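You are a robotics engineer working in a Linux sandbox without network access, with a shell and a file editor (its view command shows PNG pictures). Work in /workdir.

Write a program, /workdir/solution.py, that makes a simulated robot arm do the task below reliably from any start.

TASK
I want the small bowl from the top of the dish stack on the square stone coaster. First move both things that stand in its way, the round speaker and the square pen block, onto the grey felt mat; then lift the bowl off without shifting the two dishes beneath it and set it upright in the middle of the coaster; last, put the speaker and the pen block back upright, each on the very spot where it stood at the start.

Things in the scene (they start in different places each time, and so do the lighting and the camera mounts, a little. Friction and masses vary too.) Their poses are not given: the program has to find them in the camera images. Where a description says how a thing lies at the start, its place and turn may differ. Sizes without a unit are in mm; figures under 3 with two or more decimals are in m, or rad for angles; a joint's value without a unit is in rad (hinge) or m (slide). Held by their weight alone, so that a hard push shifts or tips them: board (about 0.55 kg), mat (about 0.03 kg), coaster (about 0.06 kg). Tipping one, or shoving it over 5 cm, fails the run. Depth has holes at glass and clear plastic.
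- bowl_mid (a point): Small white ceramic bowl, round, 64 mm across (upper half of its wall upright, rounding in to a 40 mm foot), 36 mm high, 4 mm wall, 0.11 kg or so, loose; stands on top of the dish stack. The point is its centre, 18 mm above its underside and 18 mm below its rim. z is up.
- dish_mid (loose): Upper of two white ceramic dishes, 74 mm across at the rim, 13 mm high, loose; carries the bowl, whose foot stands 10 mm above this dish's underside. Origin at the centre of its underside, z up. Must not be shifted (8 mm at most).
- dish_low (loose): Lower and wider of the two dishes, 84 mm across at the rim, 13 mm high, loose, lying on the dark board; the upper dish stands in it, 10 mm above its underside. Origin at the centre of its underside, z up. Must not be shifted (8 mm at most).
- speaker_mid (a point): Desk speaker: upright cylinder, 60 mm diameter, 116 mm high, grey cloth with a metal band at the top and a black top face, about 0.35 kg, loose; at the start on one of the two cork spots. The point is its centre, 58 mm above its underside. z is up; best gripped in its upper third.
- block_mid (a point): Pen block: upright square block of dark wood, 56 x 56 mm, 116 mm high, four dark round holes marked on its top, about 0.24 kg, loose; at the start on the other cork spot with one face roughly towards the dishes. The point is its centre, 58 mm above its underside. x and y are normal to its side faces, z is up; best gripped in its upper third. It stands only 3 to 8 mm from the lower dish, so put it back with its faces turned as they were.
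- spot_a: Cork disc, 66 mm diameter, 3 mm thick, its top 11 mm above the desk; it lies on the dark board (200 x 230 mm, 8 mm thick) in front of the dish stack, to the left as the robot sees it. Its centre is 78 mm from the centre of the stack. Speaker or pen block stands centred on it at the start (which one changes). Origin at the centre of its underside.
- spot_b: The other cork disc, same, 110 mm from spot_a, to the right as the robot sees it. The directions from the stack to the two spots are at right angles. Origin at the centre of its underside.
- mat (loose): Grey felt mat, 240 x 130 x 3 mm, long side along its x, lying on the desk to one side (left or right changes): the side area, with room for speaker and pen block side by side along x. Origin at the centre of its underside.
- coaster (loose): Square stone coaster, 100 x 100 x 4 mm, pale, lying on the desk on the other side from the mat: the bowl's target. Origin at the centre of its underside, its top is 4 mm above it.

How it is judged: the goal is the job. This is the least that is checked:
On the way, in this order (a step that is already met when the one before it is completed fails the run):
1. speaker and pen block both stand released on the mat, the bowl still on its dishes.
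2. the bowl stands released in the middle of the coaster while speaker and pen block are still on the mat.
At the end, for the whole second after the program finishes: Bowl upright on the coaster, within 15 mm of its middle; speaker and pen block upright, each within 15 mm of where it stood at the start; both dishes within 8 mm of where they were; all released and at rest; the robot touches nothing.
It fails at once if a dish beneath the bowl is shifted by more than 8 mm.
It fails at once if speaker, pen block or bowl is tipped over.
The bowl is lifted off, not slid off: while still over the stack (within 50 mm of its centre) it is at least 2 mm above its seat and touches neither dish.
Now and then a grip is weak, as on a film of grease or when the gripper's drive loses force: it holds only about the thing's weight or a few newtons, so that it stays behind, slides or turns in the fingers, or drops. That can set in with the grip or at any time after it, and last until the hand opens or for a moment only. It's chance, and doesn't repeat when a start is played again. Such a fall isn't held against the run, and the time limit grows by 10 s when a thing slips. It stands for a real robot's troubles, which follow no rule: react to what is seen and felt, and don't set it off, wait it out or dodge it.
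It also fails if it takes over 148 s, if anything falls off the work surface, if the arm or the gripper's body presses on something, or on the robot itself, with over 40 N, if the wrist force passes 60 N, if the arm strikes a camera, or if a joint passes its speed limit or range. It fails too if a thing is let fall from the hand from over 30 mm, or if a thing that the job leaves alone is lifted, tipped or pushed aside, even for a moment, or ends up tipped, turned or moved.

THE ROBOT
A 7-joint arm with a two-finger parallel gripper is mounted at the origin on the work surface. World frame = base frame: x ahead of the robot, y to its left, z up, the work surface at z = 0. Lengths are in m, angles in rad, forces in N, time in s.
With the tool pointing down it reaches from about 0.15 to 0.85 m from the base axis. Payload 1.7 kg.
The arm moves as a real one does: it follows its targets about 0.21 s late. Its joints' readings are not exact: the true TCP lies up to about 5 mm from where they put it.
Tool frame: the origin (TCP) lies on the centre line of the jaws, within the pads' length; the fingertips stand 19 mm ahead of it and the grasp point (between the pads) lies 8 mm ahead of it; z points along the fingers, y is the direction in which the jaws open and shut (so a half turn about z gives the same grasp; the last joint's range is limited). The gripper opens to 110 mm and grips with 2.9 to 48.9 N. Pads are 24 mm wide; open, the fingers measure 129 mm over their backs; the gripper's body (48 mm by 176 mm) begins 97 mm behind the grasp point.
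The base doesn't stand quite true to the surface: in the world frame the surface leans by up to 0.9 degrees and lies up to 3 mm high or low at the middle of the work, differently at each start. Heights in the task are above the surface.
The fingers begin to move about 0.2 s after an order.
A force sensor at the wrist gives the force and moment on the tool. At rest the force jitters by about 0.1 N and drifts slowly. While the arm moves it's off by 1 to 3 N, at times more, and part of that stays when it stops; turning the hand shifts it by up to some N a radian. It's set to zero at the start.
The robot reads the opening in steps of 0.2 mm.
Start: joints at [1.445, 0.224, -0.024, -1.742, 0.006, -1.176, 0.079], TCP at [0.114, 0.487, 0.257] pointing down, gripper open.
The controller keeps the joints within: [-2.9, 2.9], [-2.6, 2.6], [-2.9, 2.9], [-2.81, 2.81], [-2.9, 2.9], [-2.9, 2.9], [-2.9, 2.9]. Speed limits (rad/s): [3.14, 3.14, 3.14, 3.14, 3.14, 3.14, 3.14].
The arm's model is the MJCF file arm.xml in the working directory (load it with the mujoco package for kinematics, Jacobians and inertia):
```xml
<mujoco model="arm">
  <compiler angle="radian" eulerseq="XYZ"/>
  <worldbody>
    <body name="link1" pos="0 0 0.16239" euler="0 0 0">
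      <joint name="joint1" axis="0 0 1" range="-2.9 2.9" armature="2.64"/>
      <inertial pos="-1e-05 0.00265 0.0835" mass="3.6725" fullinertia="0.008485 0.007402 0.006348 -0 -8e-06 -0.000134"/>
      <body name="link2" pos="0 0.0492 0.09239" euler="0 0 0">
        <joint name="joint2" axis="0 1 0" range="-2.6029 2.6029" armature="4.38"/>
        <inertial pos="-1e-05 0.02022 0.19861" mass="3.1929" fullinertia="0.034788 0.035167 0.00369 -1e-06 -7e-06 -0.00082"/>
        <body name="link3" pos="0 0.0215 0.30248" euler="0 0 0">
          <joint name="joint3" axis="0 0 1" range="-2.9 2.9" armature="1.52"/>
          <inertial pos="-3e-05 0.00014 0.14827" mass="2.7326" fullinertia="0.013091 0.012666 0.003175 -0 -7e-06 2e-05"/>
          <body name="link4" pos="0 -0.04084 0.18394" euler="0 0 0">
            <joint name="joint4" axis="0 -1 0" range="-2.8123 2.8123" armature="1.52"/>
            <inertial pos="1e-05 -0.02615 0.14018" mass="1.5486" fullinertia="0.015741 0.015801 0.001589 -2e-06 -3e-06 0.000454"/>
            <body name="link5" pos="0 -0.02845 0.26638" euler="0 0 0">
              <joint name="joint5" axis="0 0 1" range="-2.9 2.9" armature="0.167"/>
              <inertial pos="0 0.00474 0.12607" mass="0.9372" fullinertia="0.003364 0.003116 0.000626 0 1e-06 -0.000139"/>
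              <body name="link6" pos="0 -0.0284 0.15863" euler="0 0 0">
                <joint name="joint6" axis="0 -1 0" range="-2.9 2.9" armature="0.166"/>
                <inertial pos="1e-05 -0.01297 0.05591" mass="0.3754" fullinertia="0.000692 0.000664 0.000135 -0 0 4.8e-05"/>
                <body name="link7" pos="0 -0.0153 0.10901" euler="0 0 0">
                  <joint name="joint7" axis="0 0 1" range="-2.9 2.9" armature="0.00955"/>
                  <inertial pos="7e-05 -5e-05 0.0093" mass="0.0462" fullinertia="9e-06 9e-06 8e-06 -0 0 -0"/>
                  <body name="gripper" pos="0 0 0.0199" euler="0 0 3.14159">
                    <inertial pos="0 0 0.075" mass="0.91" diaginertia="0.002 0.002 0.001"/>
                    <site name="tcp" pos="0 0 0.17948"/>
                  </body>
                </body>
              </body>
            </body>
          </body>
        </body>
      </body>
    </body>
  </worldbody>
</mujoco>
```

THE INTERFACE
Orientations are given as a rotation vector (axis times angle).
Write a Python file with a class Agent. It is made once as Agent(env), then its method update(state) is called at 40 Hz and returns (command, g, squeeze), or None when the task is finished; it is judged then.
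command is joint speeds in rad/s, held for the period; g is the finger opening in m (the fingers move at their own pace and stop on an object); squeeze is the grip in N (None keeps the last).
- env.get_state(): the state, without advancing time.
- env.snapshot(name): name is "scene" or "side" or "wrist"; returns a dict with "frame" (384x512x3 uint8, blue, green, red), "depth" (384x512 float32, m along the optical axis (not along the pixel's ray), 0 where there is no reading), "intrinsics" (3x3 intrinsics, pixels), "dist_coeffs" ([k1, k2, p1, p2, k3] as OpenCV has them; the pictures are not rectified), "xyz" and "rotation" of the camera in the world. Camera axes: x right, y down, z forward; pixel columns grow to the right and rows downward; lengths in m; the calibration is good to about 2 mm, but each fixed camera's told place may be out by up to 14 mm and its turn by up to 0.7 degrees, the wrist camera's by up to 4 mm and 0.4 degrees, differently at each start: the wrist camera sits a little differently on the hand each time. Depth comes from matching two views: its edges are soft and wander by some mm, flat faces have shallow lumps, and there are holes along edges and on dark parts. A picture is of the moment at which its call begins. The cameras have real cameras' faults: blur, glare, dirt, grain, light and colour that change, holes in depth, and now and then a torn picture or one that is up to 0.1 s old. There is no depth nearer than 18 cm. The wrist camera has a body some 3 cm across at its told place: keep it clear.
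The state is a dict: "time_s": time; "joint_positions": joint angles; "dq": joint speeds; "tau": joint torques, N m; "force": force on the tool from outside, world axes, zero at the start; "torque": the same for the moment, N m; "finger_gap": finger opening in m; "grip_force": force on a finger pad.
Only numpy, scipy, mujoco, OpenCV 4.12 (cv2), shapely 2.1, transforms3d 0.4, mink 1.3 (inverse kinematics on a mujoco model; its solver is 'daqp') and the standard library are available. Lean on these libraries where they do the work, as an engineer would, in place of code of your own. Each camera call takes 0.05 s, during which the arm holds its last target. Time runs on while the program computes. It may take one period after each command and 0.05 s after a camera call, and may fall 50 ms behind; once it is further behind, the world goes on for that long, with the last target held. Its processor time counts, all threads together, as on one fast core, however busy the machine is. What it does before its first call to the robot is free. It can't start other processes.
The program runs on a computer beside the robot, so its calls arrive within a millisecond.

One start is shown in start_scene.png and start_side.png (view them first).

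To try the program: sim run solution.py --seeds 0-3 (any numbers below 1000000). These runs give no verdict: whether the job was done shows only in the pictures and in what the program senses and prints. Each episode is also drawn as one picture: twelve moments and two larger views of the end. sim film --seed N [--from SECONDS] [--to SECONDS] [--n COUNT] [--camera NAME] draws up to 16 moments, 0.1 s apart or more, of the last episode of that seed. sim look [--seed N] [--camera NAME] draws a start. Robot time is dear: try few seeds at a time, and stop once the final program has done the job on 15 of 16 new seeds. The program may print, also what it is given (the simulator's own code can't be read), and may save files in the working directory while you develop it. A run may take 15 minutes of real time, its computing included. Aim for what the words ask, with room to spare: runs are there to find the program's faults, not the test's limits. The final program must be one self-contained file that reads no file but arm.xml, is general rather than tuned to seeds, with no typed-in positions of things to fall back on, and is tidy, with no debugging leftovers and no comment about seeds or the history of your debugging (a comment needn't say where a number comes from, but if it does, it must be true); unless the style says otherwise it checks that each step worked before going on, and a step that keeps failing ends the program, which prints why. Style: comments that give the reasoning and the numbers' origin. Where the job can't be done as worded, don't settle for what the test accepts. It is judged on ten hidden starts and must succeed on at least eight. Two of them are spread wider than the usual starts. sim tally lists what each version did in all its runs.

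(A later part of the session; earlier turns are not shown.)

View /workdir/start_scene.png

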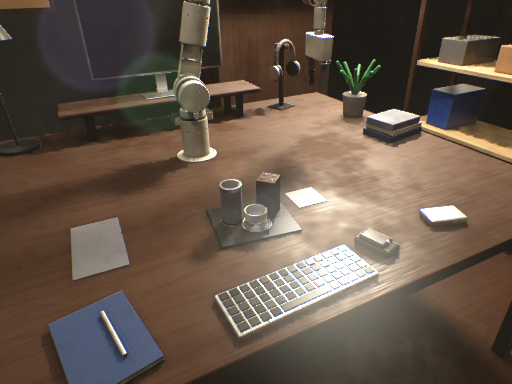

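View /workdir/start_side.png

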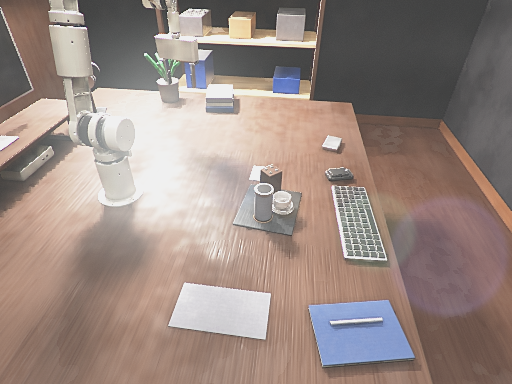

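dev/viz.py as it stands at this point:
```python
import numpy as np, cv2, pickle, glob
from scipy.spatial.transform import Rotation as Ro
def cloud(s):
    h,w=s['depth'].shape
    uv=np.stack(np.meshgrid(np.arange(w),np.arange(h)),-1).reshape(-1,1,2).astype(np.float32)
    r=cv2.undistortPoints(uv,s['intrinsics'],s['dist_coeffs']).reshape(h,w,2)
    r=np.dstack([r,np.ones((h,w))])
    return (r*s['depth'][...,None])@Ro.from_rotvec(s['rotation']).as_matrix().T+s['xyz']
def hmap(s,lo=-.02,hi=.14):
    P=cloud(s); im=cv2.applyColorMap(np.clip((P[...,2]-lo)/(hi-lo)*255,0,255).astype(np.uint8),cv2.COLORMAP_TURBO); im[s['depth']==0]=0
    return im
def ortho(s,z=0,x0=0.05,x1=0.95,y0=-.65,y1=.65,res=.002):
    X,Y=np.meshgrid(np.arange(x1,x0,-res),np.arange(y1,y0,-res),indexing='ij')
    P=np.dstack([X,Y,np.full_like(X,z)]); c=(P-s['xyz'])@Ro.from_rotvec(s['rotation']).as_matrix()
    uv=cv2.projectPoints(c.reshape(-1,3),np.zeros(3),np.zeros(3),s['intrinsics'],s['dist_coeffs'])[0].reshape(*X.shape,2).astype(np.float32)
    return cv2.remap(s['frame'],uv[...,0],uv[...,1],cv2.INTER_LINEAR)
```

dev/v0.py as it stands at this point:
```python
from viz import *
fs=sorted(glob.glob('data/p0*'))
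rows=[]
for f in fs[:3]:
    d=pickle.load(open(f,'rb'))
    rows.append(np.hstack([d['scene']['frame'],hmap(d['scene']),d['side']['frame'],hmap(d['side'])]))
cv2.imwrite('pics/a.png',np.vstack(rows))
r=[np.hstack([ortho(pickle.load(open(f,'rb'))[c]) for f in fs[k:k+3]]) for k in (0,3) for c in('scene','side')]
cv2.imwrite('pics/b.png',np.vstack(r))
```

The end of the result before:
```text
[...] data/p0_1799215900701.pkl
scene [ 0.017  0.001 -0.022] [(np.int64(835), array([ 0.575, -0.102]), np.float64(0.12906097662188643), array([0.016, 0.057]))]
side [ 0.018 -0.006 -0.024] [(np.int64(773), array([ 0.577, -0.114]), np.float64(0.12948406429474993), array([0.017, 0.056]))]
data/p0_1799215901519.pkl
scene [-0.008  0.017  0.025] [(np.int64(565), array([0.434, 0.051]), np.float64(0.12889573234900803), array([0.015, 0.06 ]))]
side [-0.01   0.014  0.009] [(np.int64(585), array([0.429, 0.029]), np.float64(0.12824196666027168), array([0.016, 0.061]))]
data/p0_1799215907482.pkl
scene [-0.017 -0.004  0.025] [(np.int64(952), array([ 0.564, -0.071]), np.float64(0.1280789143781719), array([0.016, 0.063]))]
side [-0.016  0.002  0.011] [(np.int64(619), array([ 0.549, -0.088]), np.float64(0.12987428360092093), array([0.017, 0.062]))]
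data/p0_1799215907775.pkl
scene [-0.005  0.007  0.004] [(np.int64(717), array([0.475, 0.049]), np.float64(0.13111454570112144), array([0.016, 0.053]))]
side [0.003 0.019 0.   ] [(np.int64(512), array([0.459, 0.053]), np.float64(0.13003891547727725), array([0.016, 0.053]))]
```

```bash
cd /workdir; cat > dev/probe1_tail.py <<'E'
import mujoco, mink, pickle, time
DT=.025
class Agent:
    def __init__(s, env):
        s.env=env; s.m=mujoco.MjModel.from_xml_path('arm.xml'); s.cfg=mink.Configuration(s.m); s.d=mujoco.MjData(s.m)
        s.task=mink.FrameTask('tcp','site',1.0,0.3); s.post=mink.PostureTask(s.m,cost=[0,0,.02,0,0,0,0]); s.post.set_target(np.zeros(7))
        s.lim=[mink.ConfigurationLimit(s.m)]
        s.gen=s.run(); s.log=[]; s.shots=[]; s.g=.11
    def update(s,st):
        s.st=st
        v=next(s.gen,None)
        s.log.append((st,s.cfg.q.copy()))
        if v is None:
            pickle.dump((s.log,s.shots),open('data/p1_%d.pkl'%int(time.time()*1000),'wb')); return None
        return v,s.g,30.
    def step(s,p):
        c,n=np.cos(p[3]),np.sin(p[3]); R=np.array([[c,n,0],[n,-c,0],[0,0,-1]])
        s.task.set_target(mink.SE3.from_rotation_and_translation(mink.SO3.from_matrix(R),p[:3]))
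        v=mink.solve_ik(s.cfg,[s.task,s.post],DT,'daqp',damping=1e-6,limits=s.lim); v/=max(1,abs(v).max()/2.3)
        s.cfg.integrate_inplace(v,DT); s.p=p; return v
    def move(s,g,T):
        a=s.p;g=np.array(g);n=int(T/DT)
        for i in range(1,n+1):
            u=i/n; yield s.step(a+(g-a)*(u**3*(10-15*u+6*u*u)))
    def wait(s,T):
        for i in range(int(T/DT)): yield s.step(s.p)
    def snap(s,n):
        x=s.env.snapshot(n); s.shots.append((n,x,s.st)); return View(x)
    def run(s):
        s.cfg.update(s.st['joint_positions']); T=s.cfg.get_transform_frame_to_world('tcp','site').as_matrix()
        s.p=np.r_[T[:3,3],np.arctan2(T[1,0],T[0,0])]
        s.snap('side');v=s.snap('scene');P=v.cloud();c=fit_desk(P);xy=tall(P,c)[0][1]; az=np.arctan2(xy[1],xy[0])
        xy=xy+.02*np.array([np.cos(az),np.sin(az)])
        for k,(dy,T) in enumerate(((np.pi/2,2.5),(0,1.5),(-np.pi/2,1.5))):
            yield from s.move([*xy,.19,az+dy],T); yield from s.wait(.7)
            s.snap('wrist'); yield from s.wait(.05); s.snap('wrist'); yield from s.wait(.05)
        yield from s.move([*xy,.26,az],1.5); yield from s.wait(.6); s.snap('wrist')
        for y in(.3,-.3):
            yield from s.move([.52,y,.22,np.arctan2(y,.52)],2); yield from s.wait(.6); s.snap('wrist')
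        s.g=0.; yield from s.wait(2); s.snap('wrist')
E
(sed '/^if __name__/,$d' dev/coarse.py; cat dev/probe1_tail.py) > dev/probe1.py; sim run dev/probe1.py --seeds 0-3
cat > dev/v1.py <<'E'
from viz import *
fs=sorted(glob.glob('data/p1*'))
rows=[]
for f in fs[:2]:
    log,sh=pickle.load(open(f,'rb'))
    rows.append(np.hstack([sh[i][1]['frame'] for i in(2,4,6,8)]));rows.append(np.hstack([hmap(sh[i][1]) for i in(2,4,6,8)]))
cv2.imwrite('pics/a.png',np.vstack(rows))
rows=[]
for f in fs:
    log,sh=pickle.load(open(f,'rb'))
    rows.append(np.hstack([sh[i][1]['frame'] for i in(4,9,10,11)]))
cv2.imwrite('pics/b.png',np.vstack(rows))
E
python dev/v1.py
```

View /workdir/pics/a.png

View /workdir/pics/b.png

```text
seed 0: ran (18.95 s)
  peaks (forces smoothed over 0.04 s; joint_speed as a share of its limit): {'wrist_N': 0.8, 'joint_speed': 0.6}
seed 1: ran (18.95 s)
  peaks (forces smoothed over 0.04 s; joint_speed as a share of its limit): {'wrist_N': 0.8, 'joint_speed': 0.6}
seed 2: ran (18.95 s)
  peaks (forces smoothed over 0.04 s; joint_speed as a share of its limit): {'wrist_N': 0.8, 'joint_speed': 0.6}
seed 3: ran (18.95 s)
  peaks (forces smoothed over 0.04 s; joint_speed as a share of its limit): {'wrist_N': 0.79, 'joint_speed': 0.6}
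seed 0 drawn, picture: /workdir/pics/film_10_0.png
seed 1 drawn, picture: /workdir/pics/film_10_1.png
seed 2 drawn, picture: /workdir/pics/film_10_2.png
seed 3 drawn, picture: /workdir/pics/film_10_3.png
4 run
```

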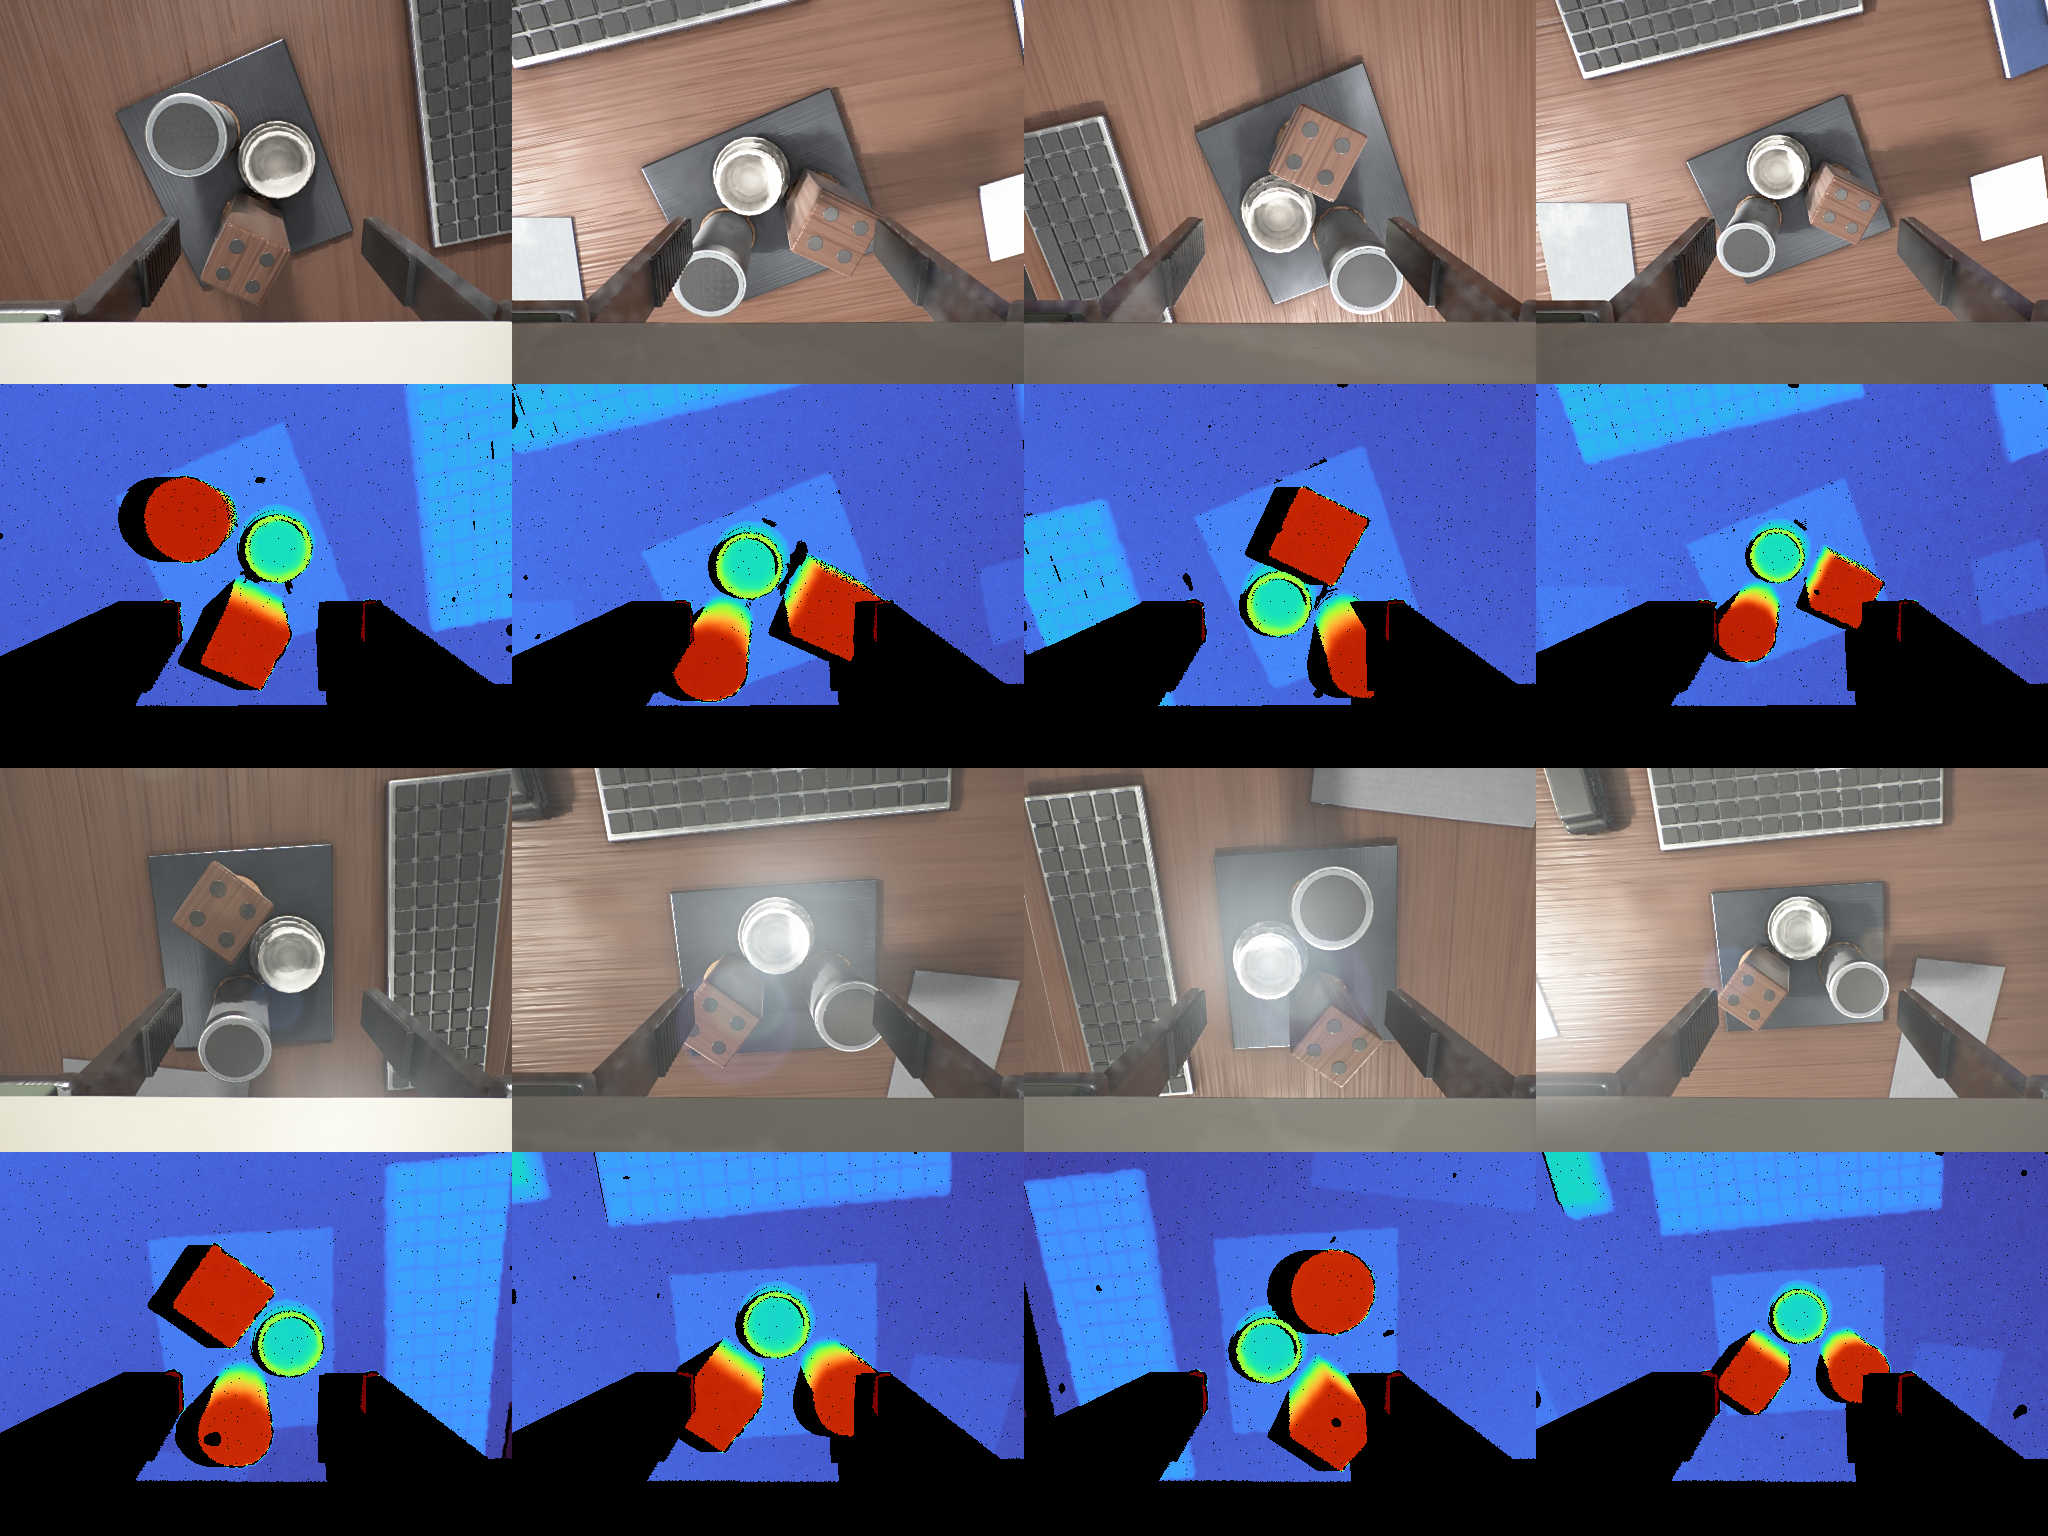

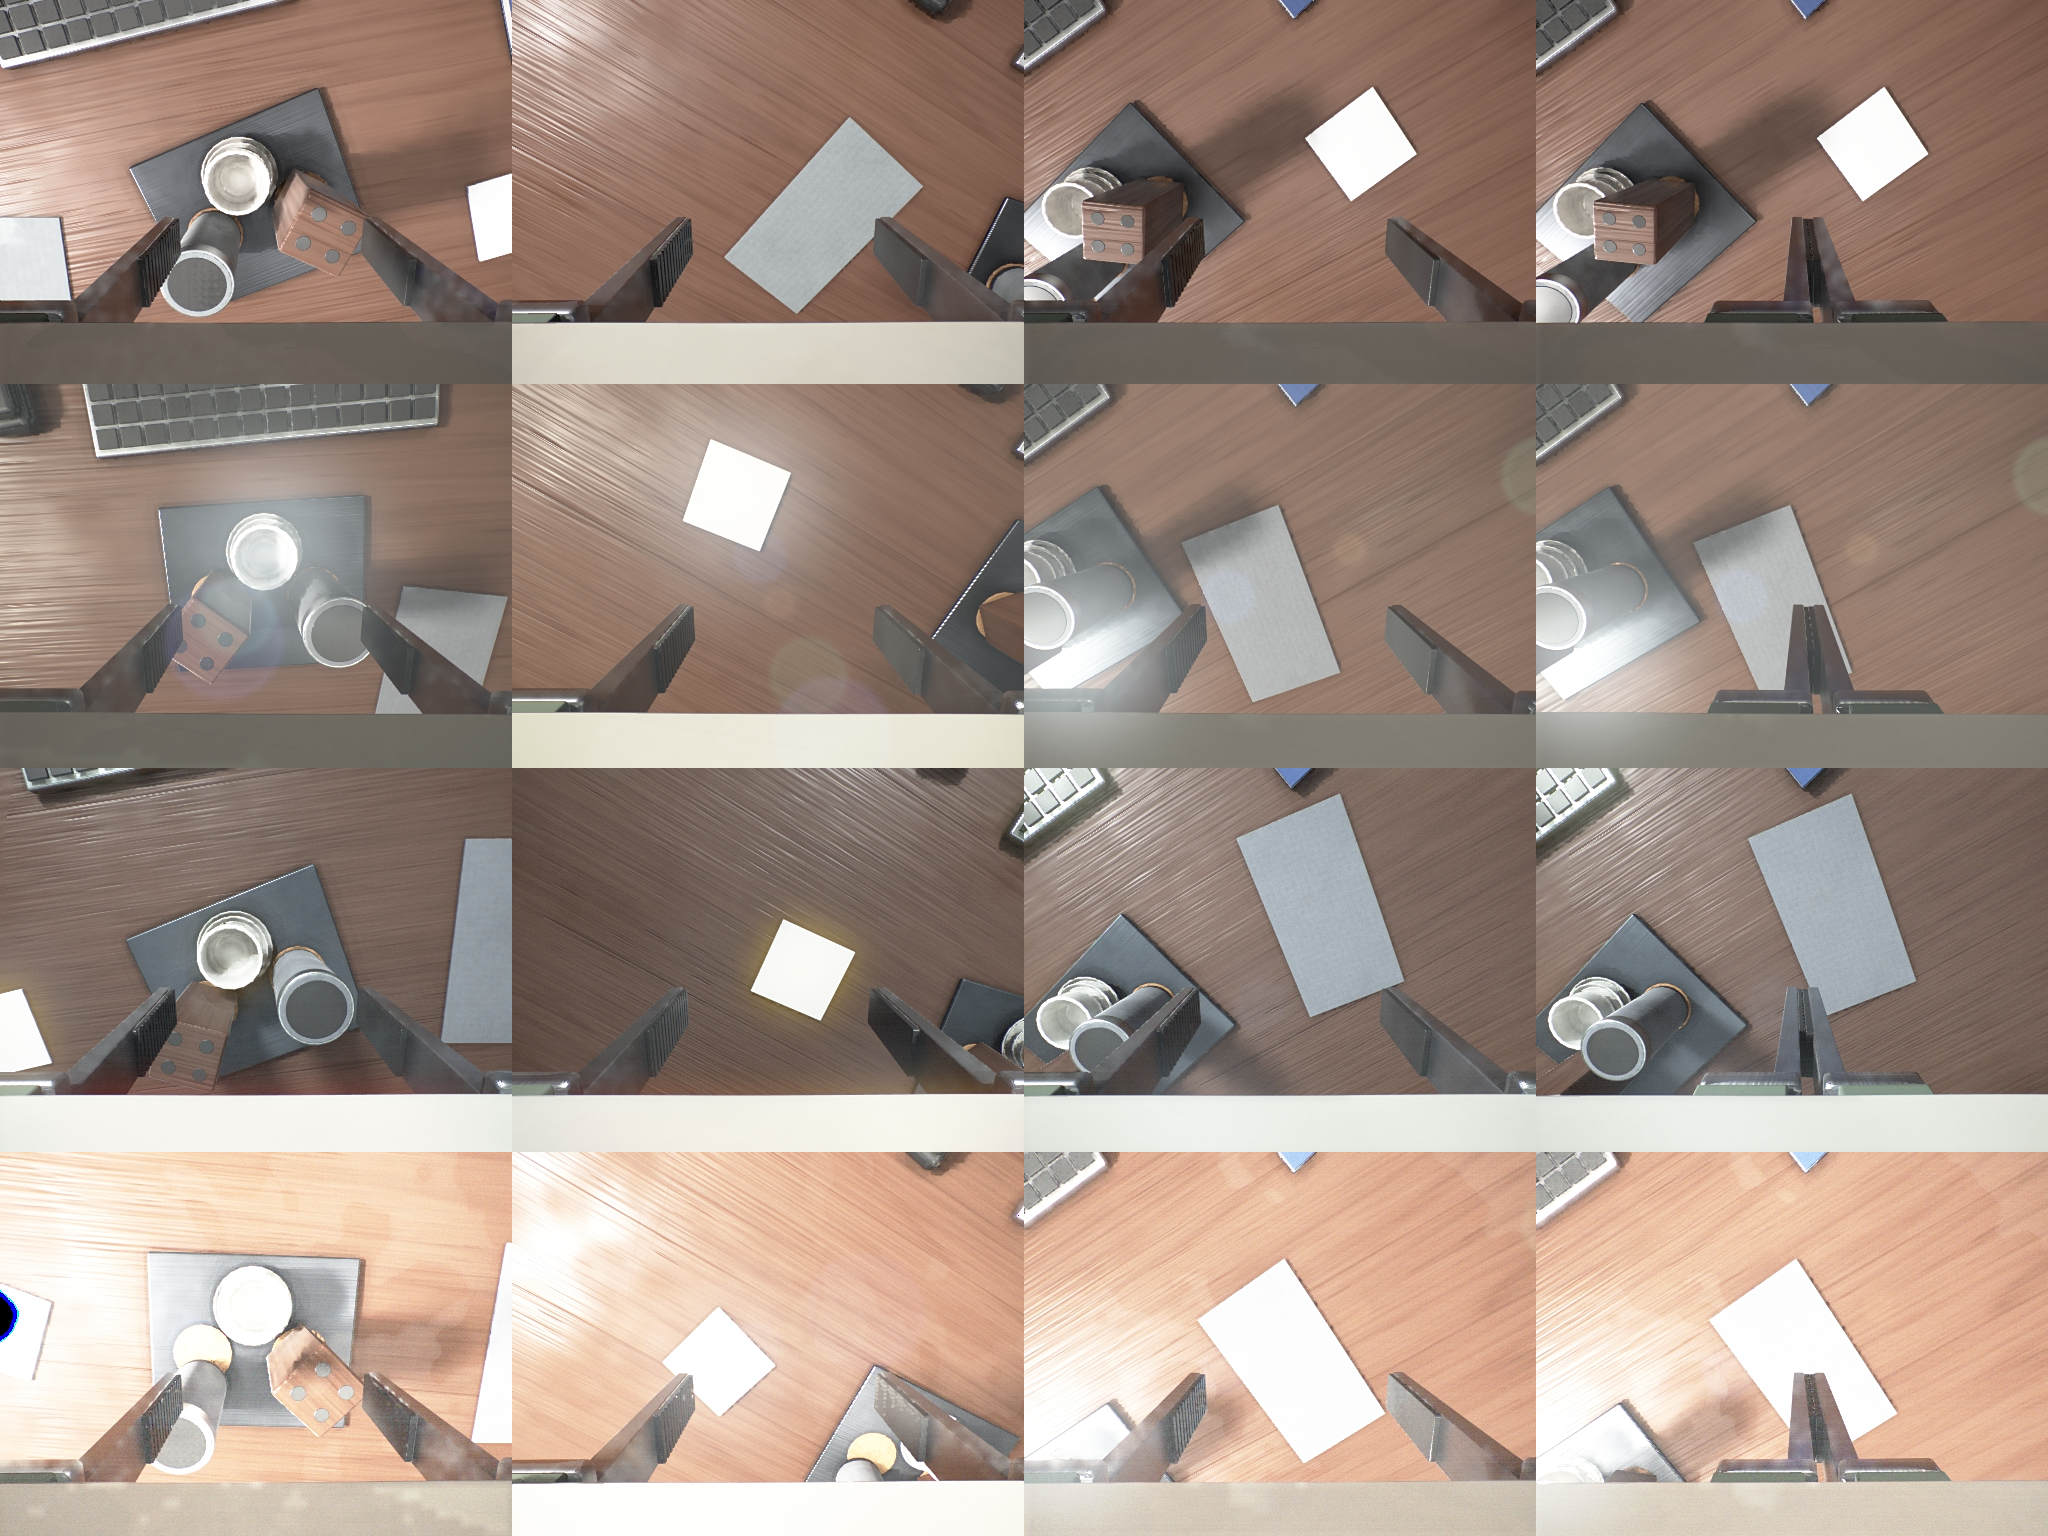

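```bash
cd /workdir; cat > dev/v2.py <<'E'
from viz import *
np.set_printoptions(precision=4,suppress=True,linewidth=160)
fs=sorted(glob.glob('data/p1*'))
log,sh=pickle.load(open(fs[3],'rb'))
rows=[np.hstack([sh[i][1]['frame'] for i in(2,4,6,8)]),np.hstack([hmap(sh[i][1]) for i in(2,4,6,8)])]
z=lambda i,x,y:cv2.resize(sh[i][1]['frame'][y:y+128,x:x+170],(512,384),interpolation=cv2.INTER_CUBIC)
rows.append(np.hstack([z(0,140,130),z(1,170,120),z(0,140,130),z(1,170,120)]))
cv2.imwrite('pics/a.png',np.vstack(rows))
for st,q in log[::8]: print(round(st['time_s'],3),(st['joint_positions']-q),st['force'].round(2),round(st['finger_gap'],4),round(st['grip_force'],1))
E
python dev/v2.py
```

View /workdir/pics/a.png

```text
0.0 [ 0.0198  0.0045 -0.0237  0.0047  0.0059 -0.0011 -0.0056] [0. 0. 0.] 0.1104 0.0
0.3 [ 0.0148  0.0066 -0.0115  0.0101  0.0031 -0.0032  0.0043] [-0.24  0.09  0.12] 0.1104 0.0
0.5 [ 0.0272  0.0189 -0.0016  0.0297  0.0006 -0.0101  0.0347] [-0.37  0.38  0.27] 0.11 0.0
0.7 [ 0.0613  0.0382 -0.0003  0.0591  0.0001 -0.02    0.0813] [-1.55  0.42  0.18] 0.11 0.0
0.9 [ 0.1083  0.0526 -0.0001  0.0813  0.0001 -0.0277  0.1408] [-1.49 -0.52 -0.45] 0.11 0.0
1.1 [ 0.1637  0.0516 -0.      0.0837  0.     -0.0309  0.2064] [-0.32  0.36 -0.42] 0.11 0.0
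1.3 [ 0.2145  0.0291 -0.0001  0.0618 -0.     -0.0313  0.2637] [-2.8  -0.07 -0.54] 0.11 0.0
1.5 [ 0.2382 -0.0088 -0.0001  0.023  -0.0001 -0.03    0.2897] [ 0.44  1.96 -0.08] 0.11 0.0
1.7 [ 0.2205 -0.0452 -0.0001 -0.0168 -0.0001 -0.0248  0.2697] [-0.3   0.38 -0.2 ] 0.11 0.0
1.9 [ 0.1713 -0.0605 -0.0001 -0.0438 -0.0001 -0.0156  0.2137] [ 0.55 -0.44  0.  ] 0.11 0.0
2.1 [ 0.1123 -0.0541 -0.0001 -0.0466 -0.0001 -0.0067  0.1441] [-0.72  0.    1.39] 0.11 0.0
2.3 [ 0.0588 -0.035  -0.0001 -0.0328 -0.0004 -0.0017  0.0783] [-0.42  1.1   0.96] 0.11 0.0
2.5 [ 0.0197 -0.015  -0.0001 -0.0143 -0.0004 -0.0002  0.0282] [-1.02 -0.34 -0.44] 0.11 0.0
2.7 [ 0.0036 -0.004  -0.0001 -0.0032 -0.0003  0.      0.0052] [-0.64  0.47 -0.5 ] 0.11 0.0
2.9 [ 0.0012 -0.0017 -0.0001 -0.0008 -0.0003  0.      0.0007] [-0.52 -0.07 -0.04] 0.11 0.0
3.1 [ 0.0006 -0.001  -0.0001 -0.0002 -0.0003  0.      0.    ] [-0.55  0.39 -0.06] 0.11 0.0
3.35 [ 0.0001 -0.0008 -0.0001 -0.     -0.0003  0.     -0.    ] [-0.65  0.05  0.11] 0.11 0.0
3.6 [ 0.     -0.0007 -0.0001  0.     -0.0004  0.0002 -0.0135] [-0.83  0.2  -0.15] 0.11 0.0
3.8 [-0.     -0.0007 -0.0001  0.     -0.0003  0.0002 -0.116 ] [-0.43 -0.07  0.2 ] 0.11 0.0
4.0 [-0.     -0.0007 -0.0001  0.     -0.0004  0.0002 -0.2744] [-1.45  0.75 -0.24] 0.11 0.0
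4.2 [-0.     -0.0007 -0.0001  0.     -0.0004  0.0002 -0.3956] [ 1.02 -1.03  0.94] 0.11 0.0
4.4 [-0.     -0.0007 -0.0001  0.     -0.0004  0.0002 -0.4179] [-0.59  0.48  0.15] 0.11 0.0
4.6 [-0.     -0.0007 -0.0001  0.     -0.0003  0.0002 -0.3299] [ 1.96 -0.07 -0.09] 0.11 0.0
4.8 [-0.     -0.0007 -0.0001  0.     -0.0003  0.0002 -0.1739] [ 0.97 -1.75 -0.66] 0.11 0.0
5.0 [-0.     -0.0007 -0.0001  0.     -0.0003  0.0002 -0.045 ] [ 1.94 -1.88  0.06] 0.11 0.0
5.2 [ 0.     -0.0007 -0.0001  0.     -0.0003  0.0002 -0.0071] [ 1.33 -1.94 -0.31] 0.11 0.0
5.4 [ 0.     -0.0007 -0.0001  0.     -0.0003  0.0002 -0.001 ] [ 1.29 -1.4  -0.21] 0.11 0.0
5.6 [ 0.     -0.0007 -0.0001  0.     -0.0002  0.0002 -0.0001] [ 1.28 -1.81 -0.03] 0.11 0.0
5.9 [ 0.     -0.0007 -0.0001  0.     -0.0001  0.0002 -0.0018] [ 1.42 -1.58  0.07] 0.11 0.0
6.1 [-0.     -0.0007 -0.0001  0.     -0.0001  0.0002 -0.066 ] [ 1.6  -1.25  0.22] 0.11 0.0
6.3 [-0.     -0.0007 -0.0001  0.     -0.0001  0.0002 -0.2143] [ 0.65 -2.68  0.08] 0.11 0.0
6.5 [-0.     -0.0007 -0.0001  0.     -0.0001  0.0002 -0.3591] [-0.09 -2.49 -0.63] 0.11 0.0
6.7 [-0.     -0.0007 -0.0001  0.     -0.0001  0.0002 -0.4226] [ 3.47 -3.09  1.25] 0.11 0.0
6.9 [-0.     -0.0007 -0.0001  0.0002 -0.0001  0.0002 -0.374 ] [ 0.01 -3.36  2.06] 0.11 0.0
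7.1 [-0.     -0.0007 -0.0001  0.0002 -0.0001  0.0002 -0.2352] [ 0.75 -3.2   0.96] 0.11 0.0
7.3 [ 0.     -0.0007 -0.0001  0.0002 -0.0001  0.0002 -0.0818] [-0.15 -3.79 -0.33] 0.11 0.0
7.5 [ 0.     -0.0007 -0.0001  0.0002 -0.0001  0.0002 -0.0143] [-0.17 -3.86  0.05] 0.11 0.0
7.7 [-0.     -0.0007 -0.0001  0.0002 -0.0001  0.0002 -0.0019] [-0.13 -3.7  -0.11] 0.11 0.0
7.9 [ 0.     -0.0007 -0.0001  0.0002 -0.0001  0.0002 -0.0002] [-0.13 -3.57 -0.16] 0.11 0.0
8.2 [ 0.     -0.0007 -0.0001  0.0002 -0.0001  0.0002  0.    ] [ 0.06 -3.74 -0.14] 0.11 0.0
8.4 [ 0.      0.0009  0.0001 -0.0015 -0.0001  0.0035  0.0299] [-0.03 -3.91  0.1 ] 0.11 0.0
8.6 [ 0.      0.0091  0.0002 -0.0095 -0.0001  0.0172  0.1541] [ 0.14 -4.28 -0.68] 0.11 0.0
8.8 [ 0.      0.0172  0.0002 -0.0191 -0.0001  0.0344  0.3114] [ 0.99 -3.45 -0.89] 0.11 0.0
9.0 [ 0.      0.0208  0.0002 -0.0261 -0.0001  0.0451  0.4118] [ 0.53 -4.99  1.17] 0.11 0.0
9.2 [ 0.      0.0188  0.0002 -0.0268 -0.0001  0.0442  0.4055] [ 1.6  -4.57 -1.07] 0.11 0.0
9.4 [ 0.      0.0128  0.0002 -0.02   -0.0001  0.032   0.2945] [-0.22 -2.62  1.84] 0.11 0.0
9.6 [ 0.      0.006   0.0002 -0.0092 -0.0001  0.0147  0.1343] [ 3.33 -2.84  1.89] 0.11 0.0
9.8 [ 0.      0.0019  0.0002 -0.0021 -0.0001  0.0034  0.029 ] [ 1.5  -1.54  0.07] 0.11 0.0
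10.0 [ 0.      0.0004  0.0002 -0.0005 -0.0001  0.0007  0.0043] [ 1.62 -1.46 -0.2 ] 0.11 0.0
10.2 [ 0.     -0.0004  0.0002 -0.0001 -0.0001  0.0002  0.0006] [ 1.51 -1.6  -0.08] 0.11 0.0
10.45 [-0.0012 -0.0011  0.0002 -0.0003 -0.0001 -0.0001 -0.0002] [ 1.56 -1.58 -0.17] 0.11 0.0
10.65 [-0.0169 -0.0071  0.0002 -0.0038 -0.0001 -0.0021 -0.003 ] [ 1.86 -2.12  0.31] 0.11 0.0
10.85 [-0.0443 -0.0197  0.0001 -0.0123 -0.0001 -0.0061 -0.0068] [ 0.91 -3.02 -0.66] 0.11 0.0
11.05 [-0.0704 -0.0345  0.0001 -0.0262 -0.0001 -0.0073 -0.0079] [ 3.43 -1.57  0.26] 0.11 0.0
11.25 [-0.0853 -0.0504  0.0001 -0.044  -0.0001 -0.0057 -0.004 ] [ 1.68 -0.96  0.62] 0.11 0.0
11.45 [-0.0848 -0.0616  0.0002 -0.0603 -0.0001 -0.0008  0.004 ] [ 1.43 -2.8  -2.3 ] 0.11 0.0
11.65 [-0.0711 -0.0625  0.0002 -0.0672 -0.0001  0.0056  0.012 ] [ 2.29 -1.62  1.88] 0.11 0.0
11.85 [-0.0501 -0.0516  0.0002 -0.0596 -0.0001  0.0096  0.0141] [ 0.52 -2.16  1.14] 0.11 0.0
12.05 [-0.0284 -0.0324  0.0002 -0.0389 -0.0001  0.0075  0.0103] [ 1.42 -0.24 -1.45] 0.11 0.0
12.25 [-0.0106 -0.0129  0.0003 -0.0153 -0.0001  0.0033  0.0043] [ 1.48  0.32 -0.06] 0.11 0.0
12.45 [-0.0022 -0.0031  0.0002 -0.003  -0.0001  0.0007  0.0008] [ 0.62 -0.71  0.4 ] 0.11 0.0
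12.65 [-0.0007 -0.0015  0.0002 -0.0006 -0.0001  0.0001  0.0001] [ 1.41 -0.81  0.17] 0.11 0.0
12.85 [-0.0003 -0.001   0.0002 -0.0001 -0.0001  0.0001  0.    ] [ 1.21 -0.88  0.04] 0.11 0.0
13.1 [ 0.0031  0.0014  0.0002  0.0033 -0.0001 -0.0011 -0.0008] [ 1.41 -0.83 -0.19] 0.11 0.0
13.3 [ 0.0317  0.0205  0.0002  0.0315 -0.0001 -0.0111 -0.0073] [ 2.05 -0.51 -0.62] 0.11 0.0
13.5 [ 0.0839  0.0453  0.0002  0.067  -0.0001 -0.0219 -0.0131] [ 0.46  0.63 -0.62] 0.11 0.0
13.7 [ 0.15    0.0556  0.0002  0.0809 -0.0001 -0.0249 -0.008 ] [ 1.24 -0.5  -0.45] 0.11 0.0
13.9 [ 0.2112  0.0369  0.0002  0.0532 -0.0001 -0.0157  0.0086] [-0.28 -2.83  0.6 ] 0.11 0.0
14.1 [ 0.2363 -0.006  -0.0001 -0.0059 -0.0001  0.0007  0.02  ] [0.51 0.2  3.31] 0.11 0.0
14.3 [ 0.2092 -0.0473 -0.0006 -0.0638 -0.0001  0.0187  0.0128] [ 1.83 -0.66  0.58] 0.11 0.0
14.5 [ 0.1469 -0.0598 -0.0009 -0.0838 -0.0001  0.0264 -0.0008] [ 2.6  -1.27  1.38] 0.11 0.0
14.7 [ 0.0781 -0.0438 -0.0011 -0.0631 -0.0001  0.0214 -0.0065] [ 1.66 -2.95 -1.31] 0.11 0.0
14.9 [ 0.0245 -0.0181 -0.0012 -0.0256 -0.0001  0.0092 -0.0034] [ 0.24 -4.12 -0.86] 0.11 0.0
15.1 [ 0.0042 -0.0044 -0.0011 -0.0052 -0.0001  0.002  -0.0007] [ 1.21 -2.3   0.53] 0.11 0.0
15.3 [ 0.0017 -0.0019 -0.0011 -0.0013 -0.0001  0.0004 -0.0001] [ 1.27 -2.79 -0.1 ] 0.11 0.0
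15.5 [ 0.0008 -0.0011 -0.0005 -0.0004 -0.0001  0.0002 -0.    ] [ 1.44 -2.95 -0.  ] 0.11 0.0
15.75 [ 0.0002 -0.0008 -0.0002 -0.0001 -0.0001  0.0001 -0.    ] [ 1.52 -2.89 -0.14] 0.11 0.0
15.95 [ 0.     -0.0007 -0.0001  0.     -0.0001  0.0001 -0.    ] [ 1.41 -2.62  0.04] 0.0926 0.0
16.15 [-0.     -0.0007 -0.0001  0.     -0.0001  0.0001 -0.    ] [ 1.32 -2.8  -0.06] 0.0607 0.0
16.35 [-0.     -0.0007 -0.0001  0.     -0.0001  0.0001 -0.    ] [ 1.39 -2.64 -0.02] 0.0284 0.0
16.55 [-0.     -0.0007 -0.0001  0.0001 -0.0001  0.0001 -0.    ] [ 1.24 -2.54  0.05] 0.0017 0.0
16.75 [-0.     -0.0007 -0.0001  0.     -0.0001  0.0001 -0.    ] [ 1.22 -2.57 -0.  ] 0.0005 0.0
16.95 [-0.     -0.0007 -0.      0.0001 -0.0001  0.0001 -0.    ] [ 1.39 -2.74  0.09] 0.0005 0.0
17.15 [-0.     -0.0007 -0.0001  0.0001 -0.0001  0.0001 -0.    ] [ 1.14 -2.92 -0.1 ] 0.0005 0.0
17.35 [-0.     -0.0007 -0.0001  0.0001 -0.0001  0.0001 -0.    ] [ 1.41 -2.73 -0.14] 0.0005 0.0
17.55 [-0.     -0.0007 -0.0001  0.     -0.0001  0.0001 -0.    ] [ 1.47 -2.67 -0.09] 0.0005 0.0
```

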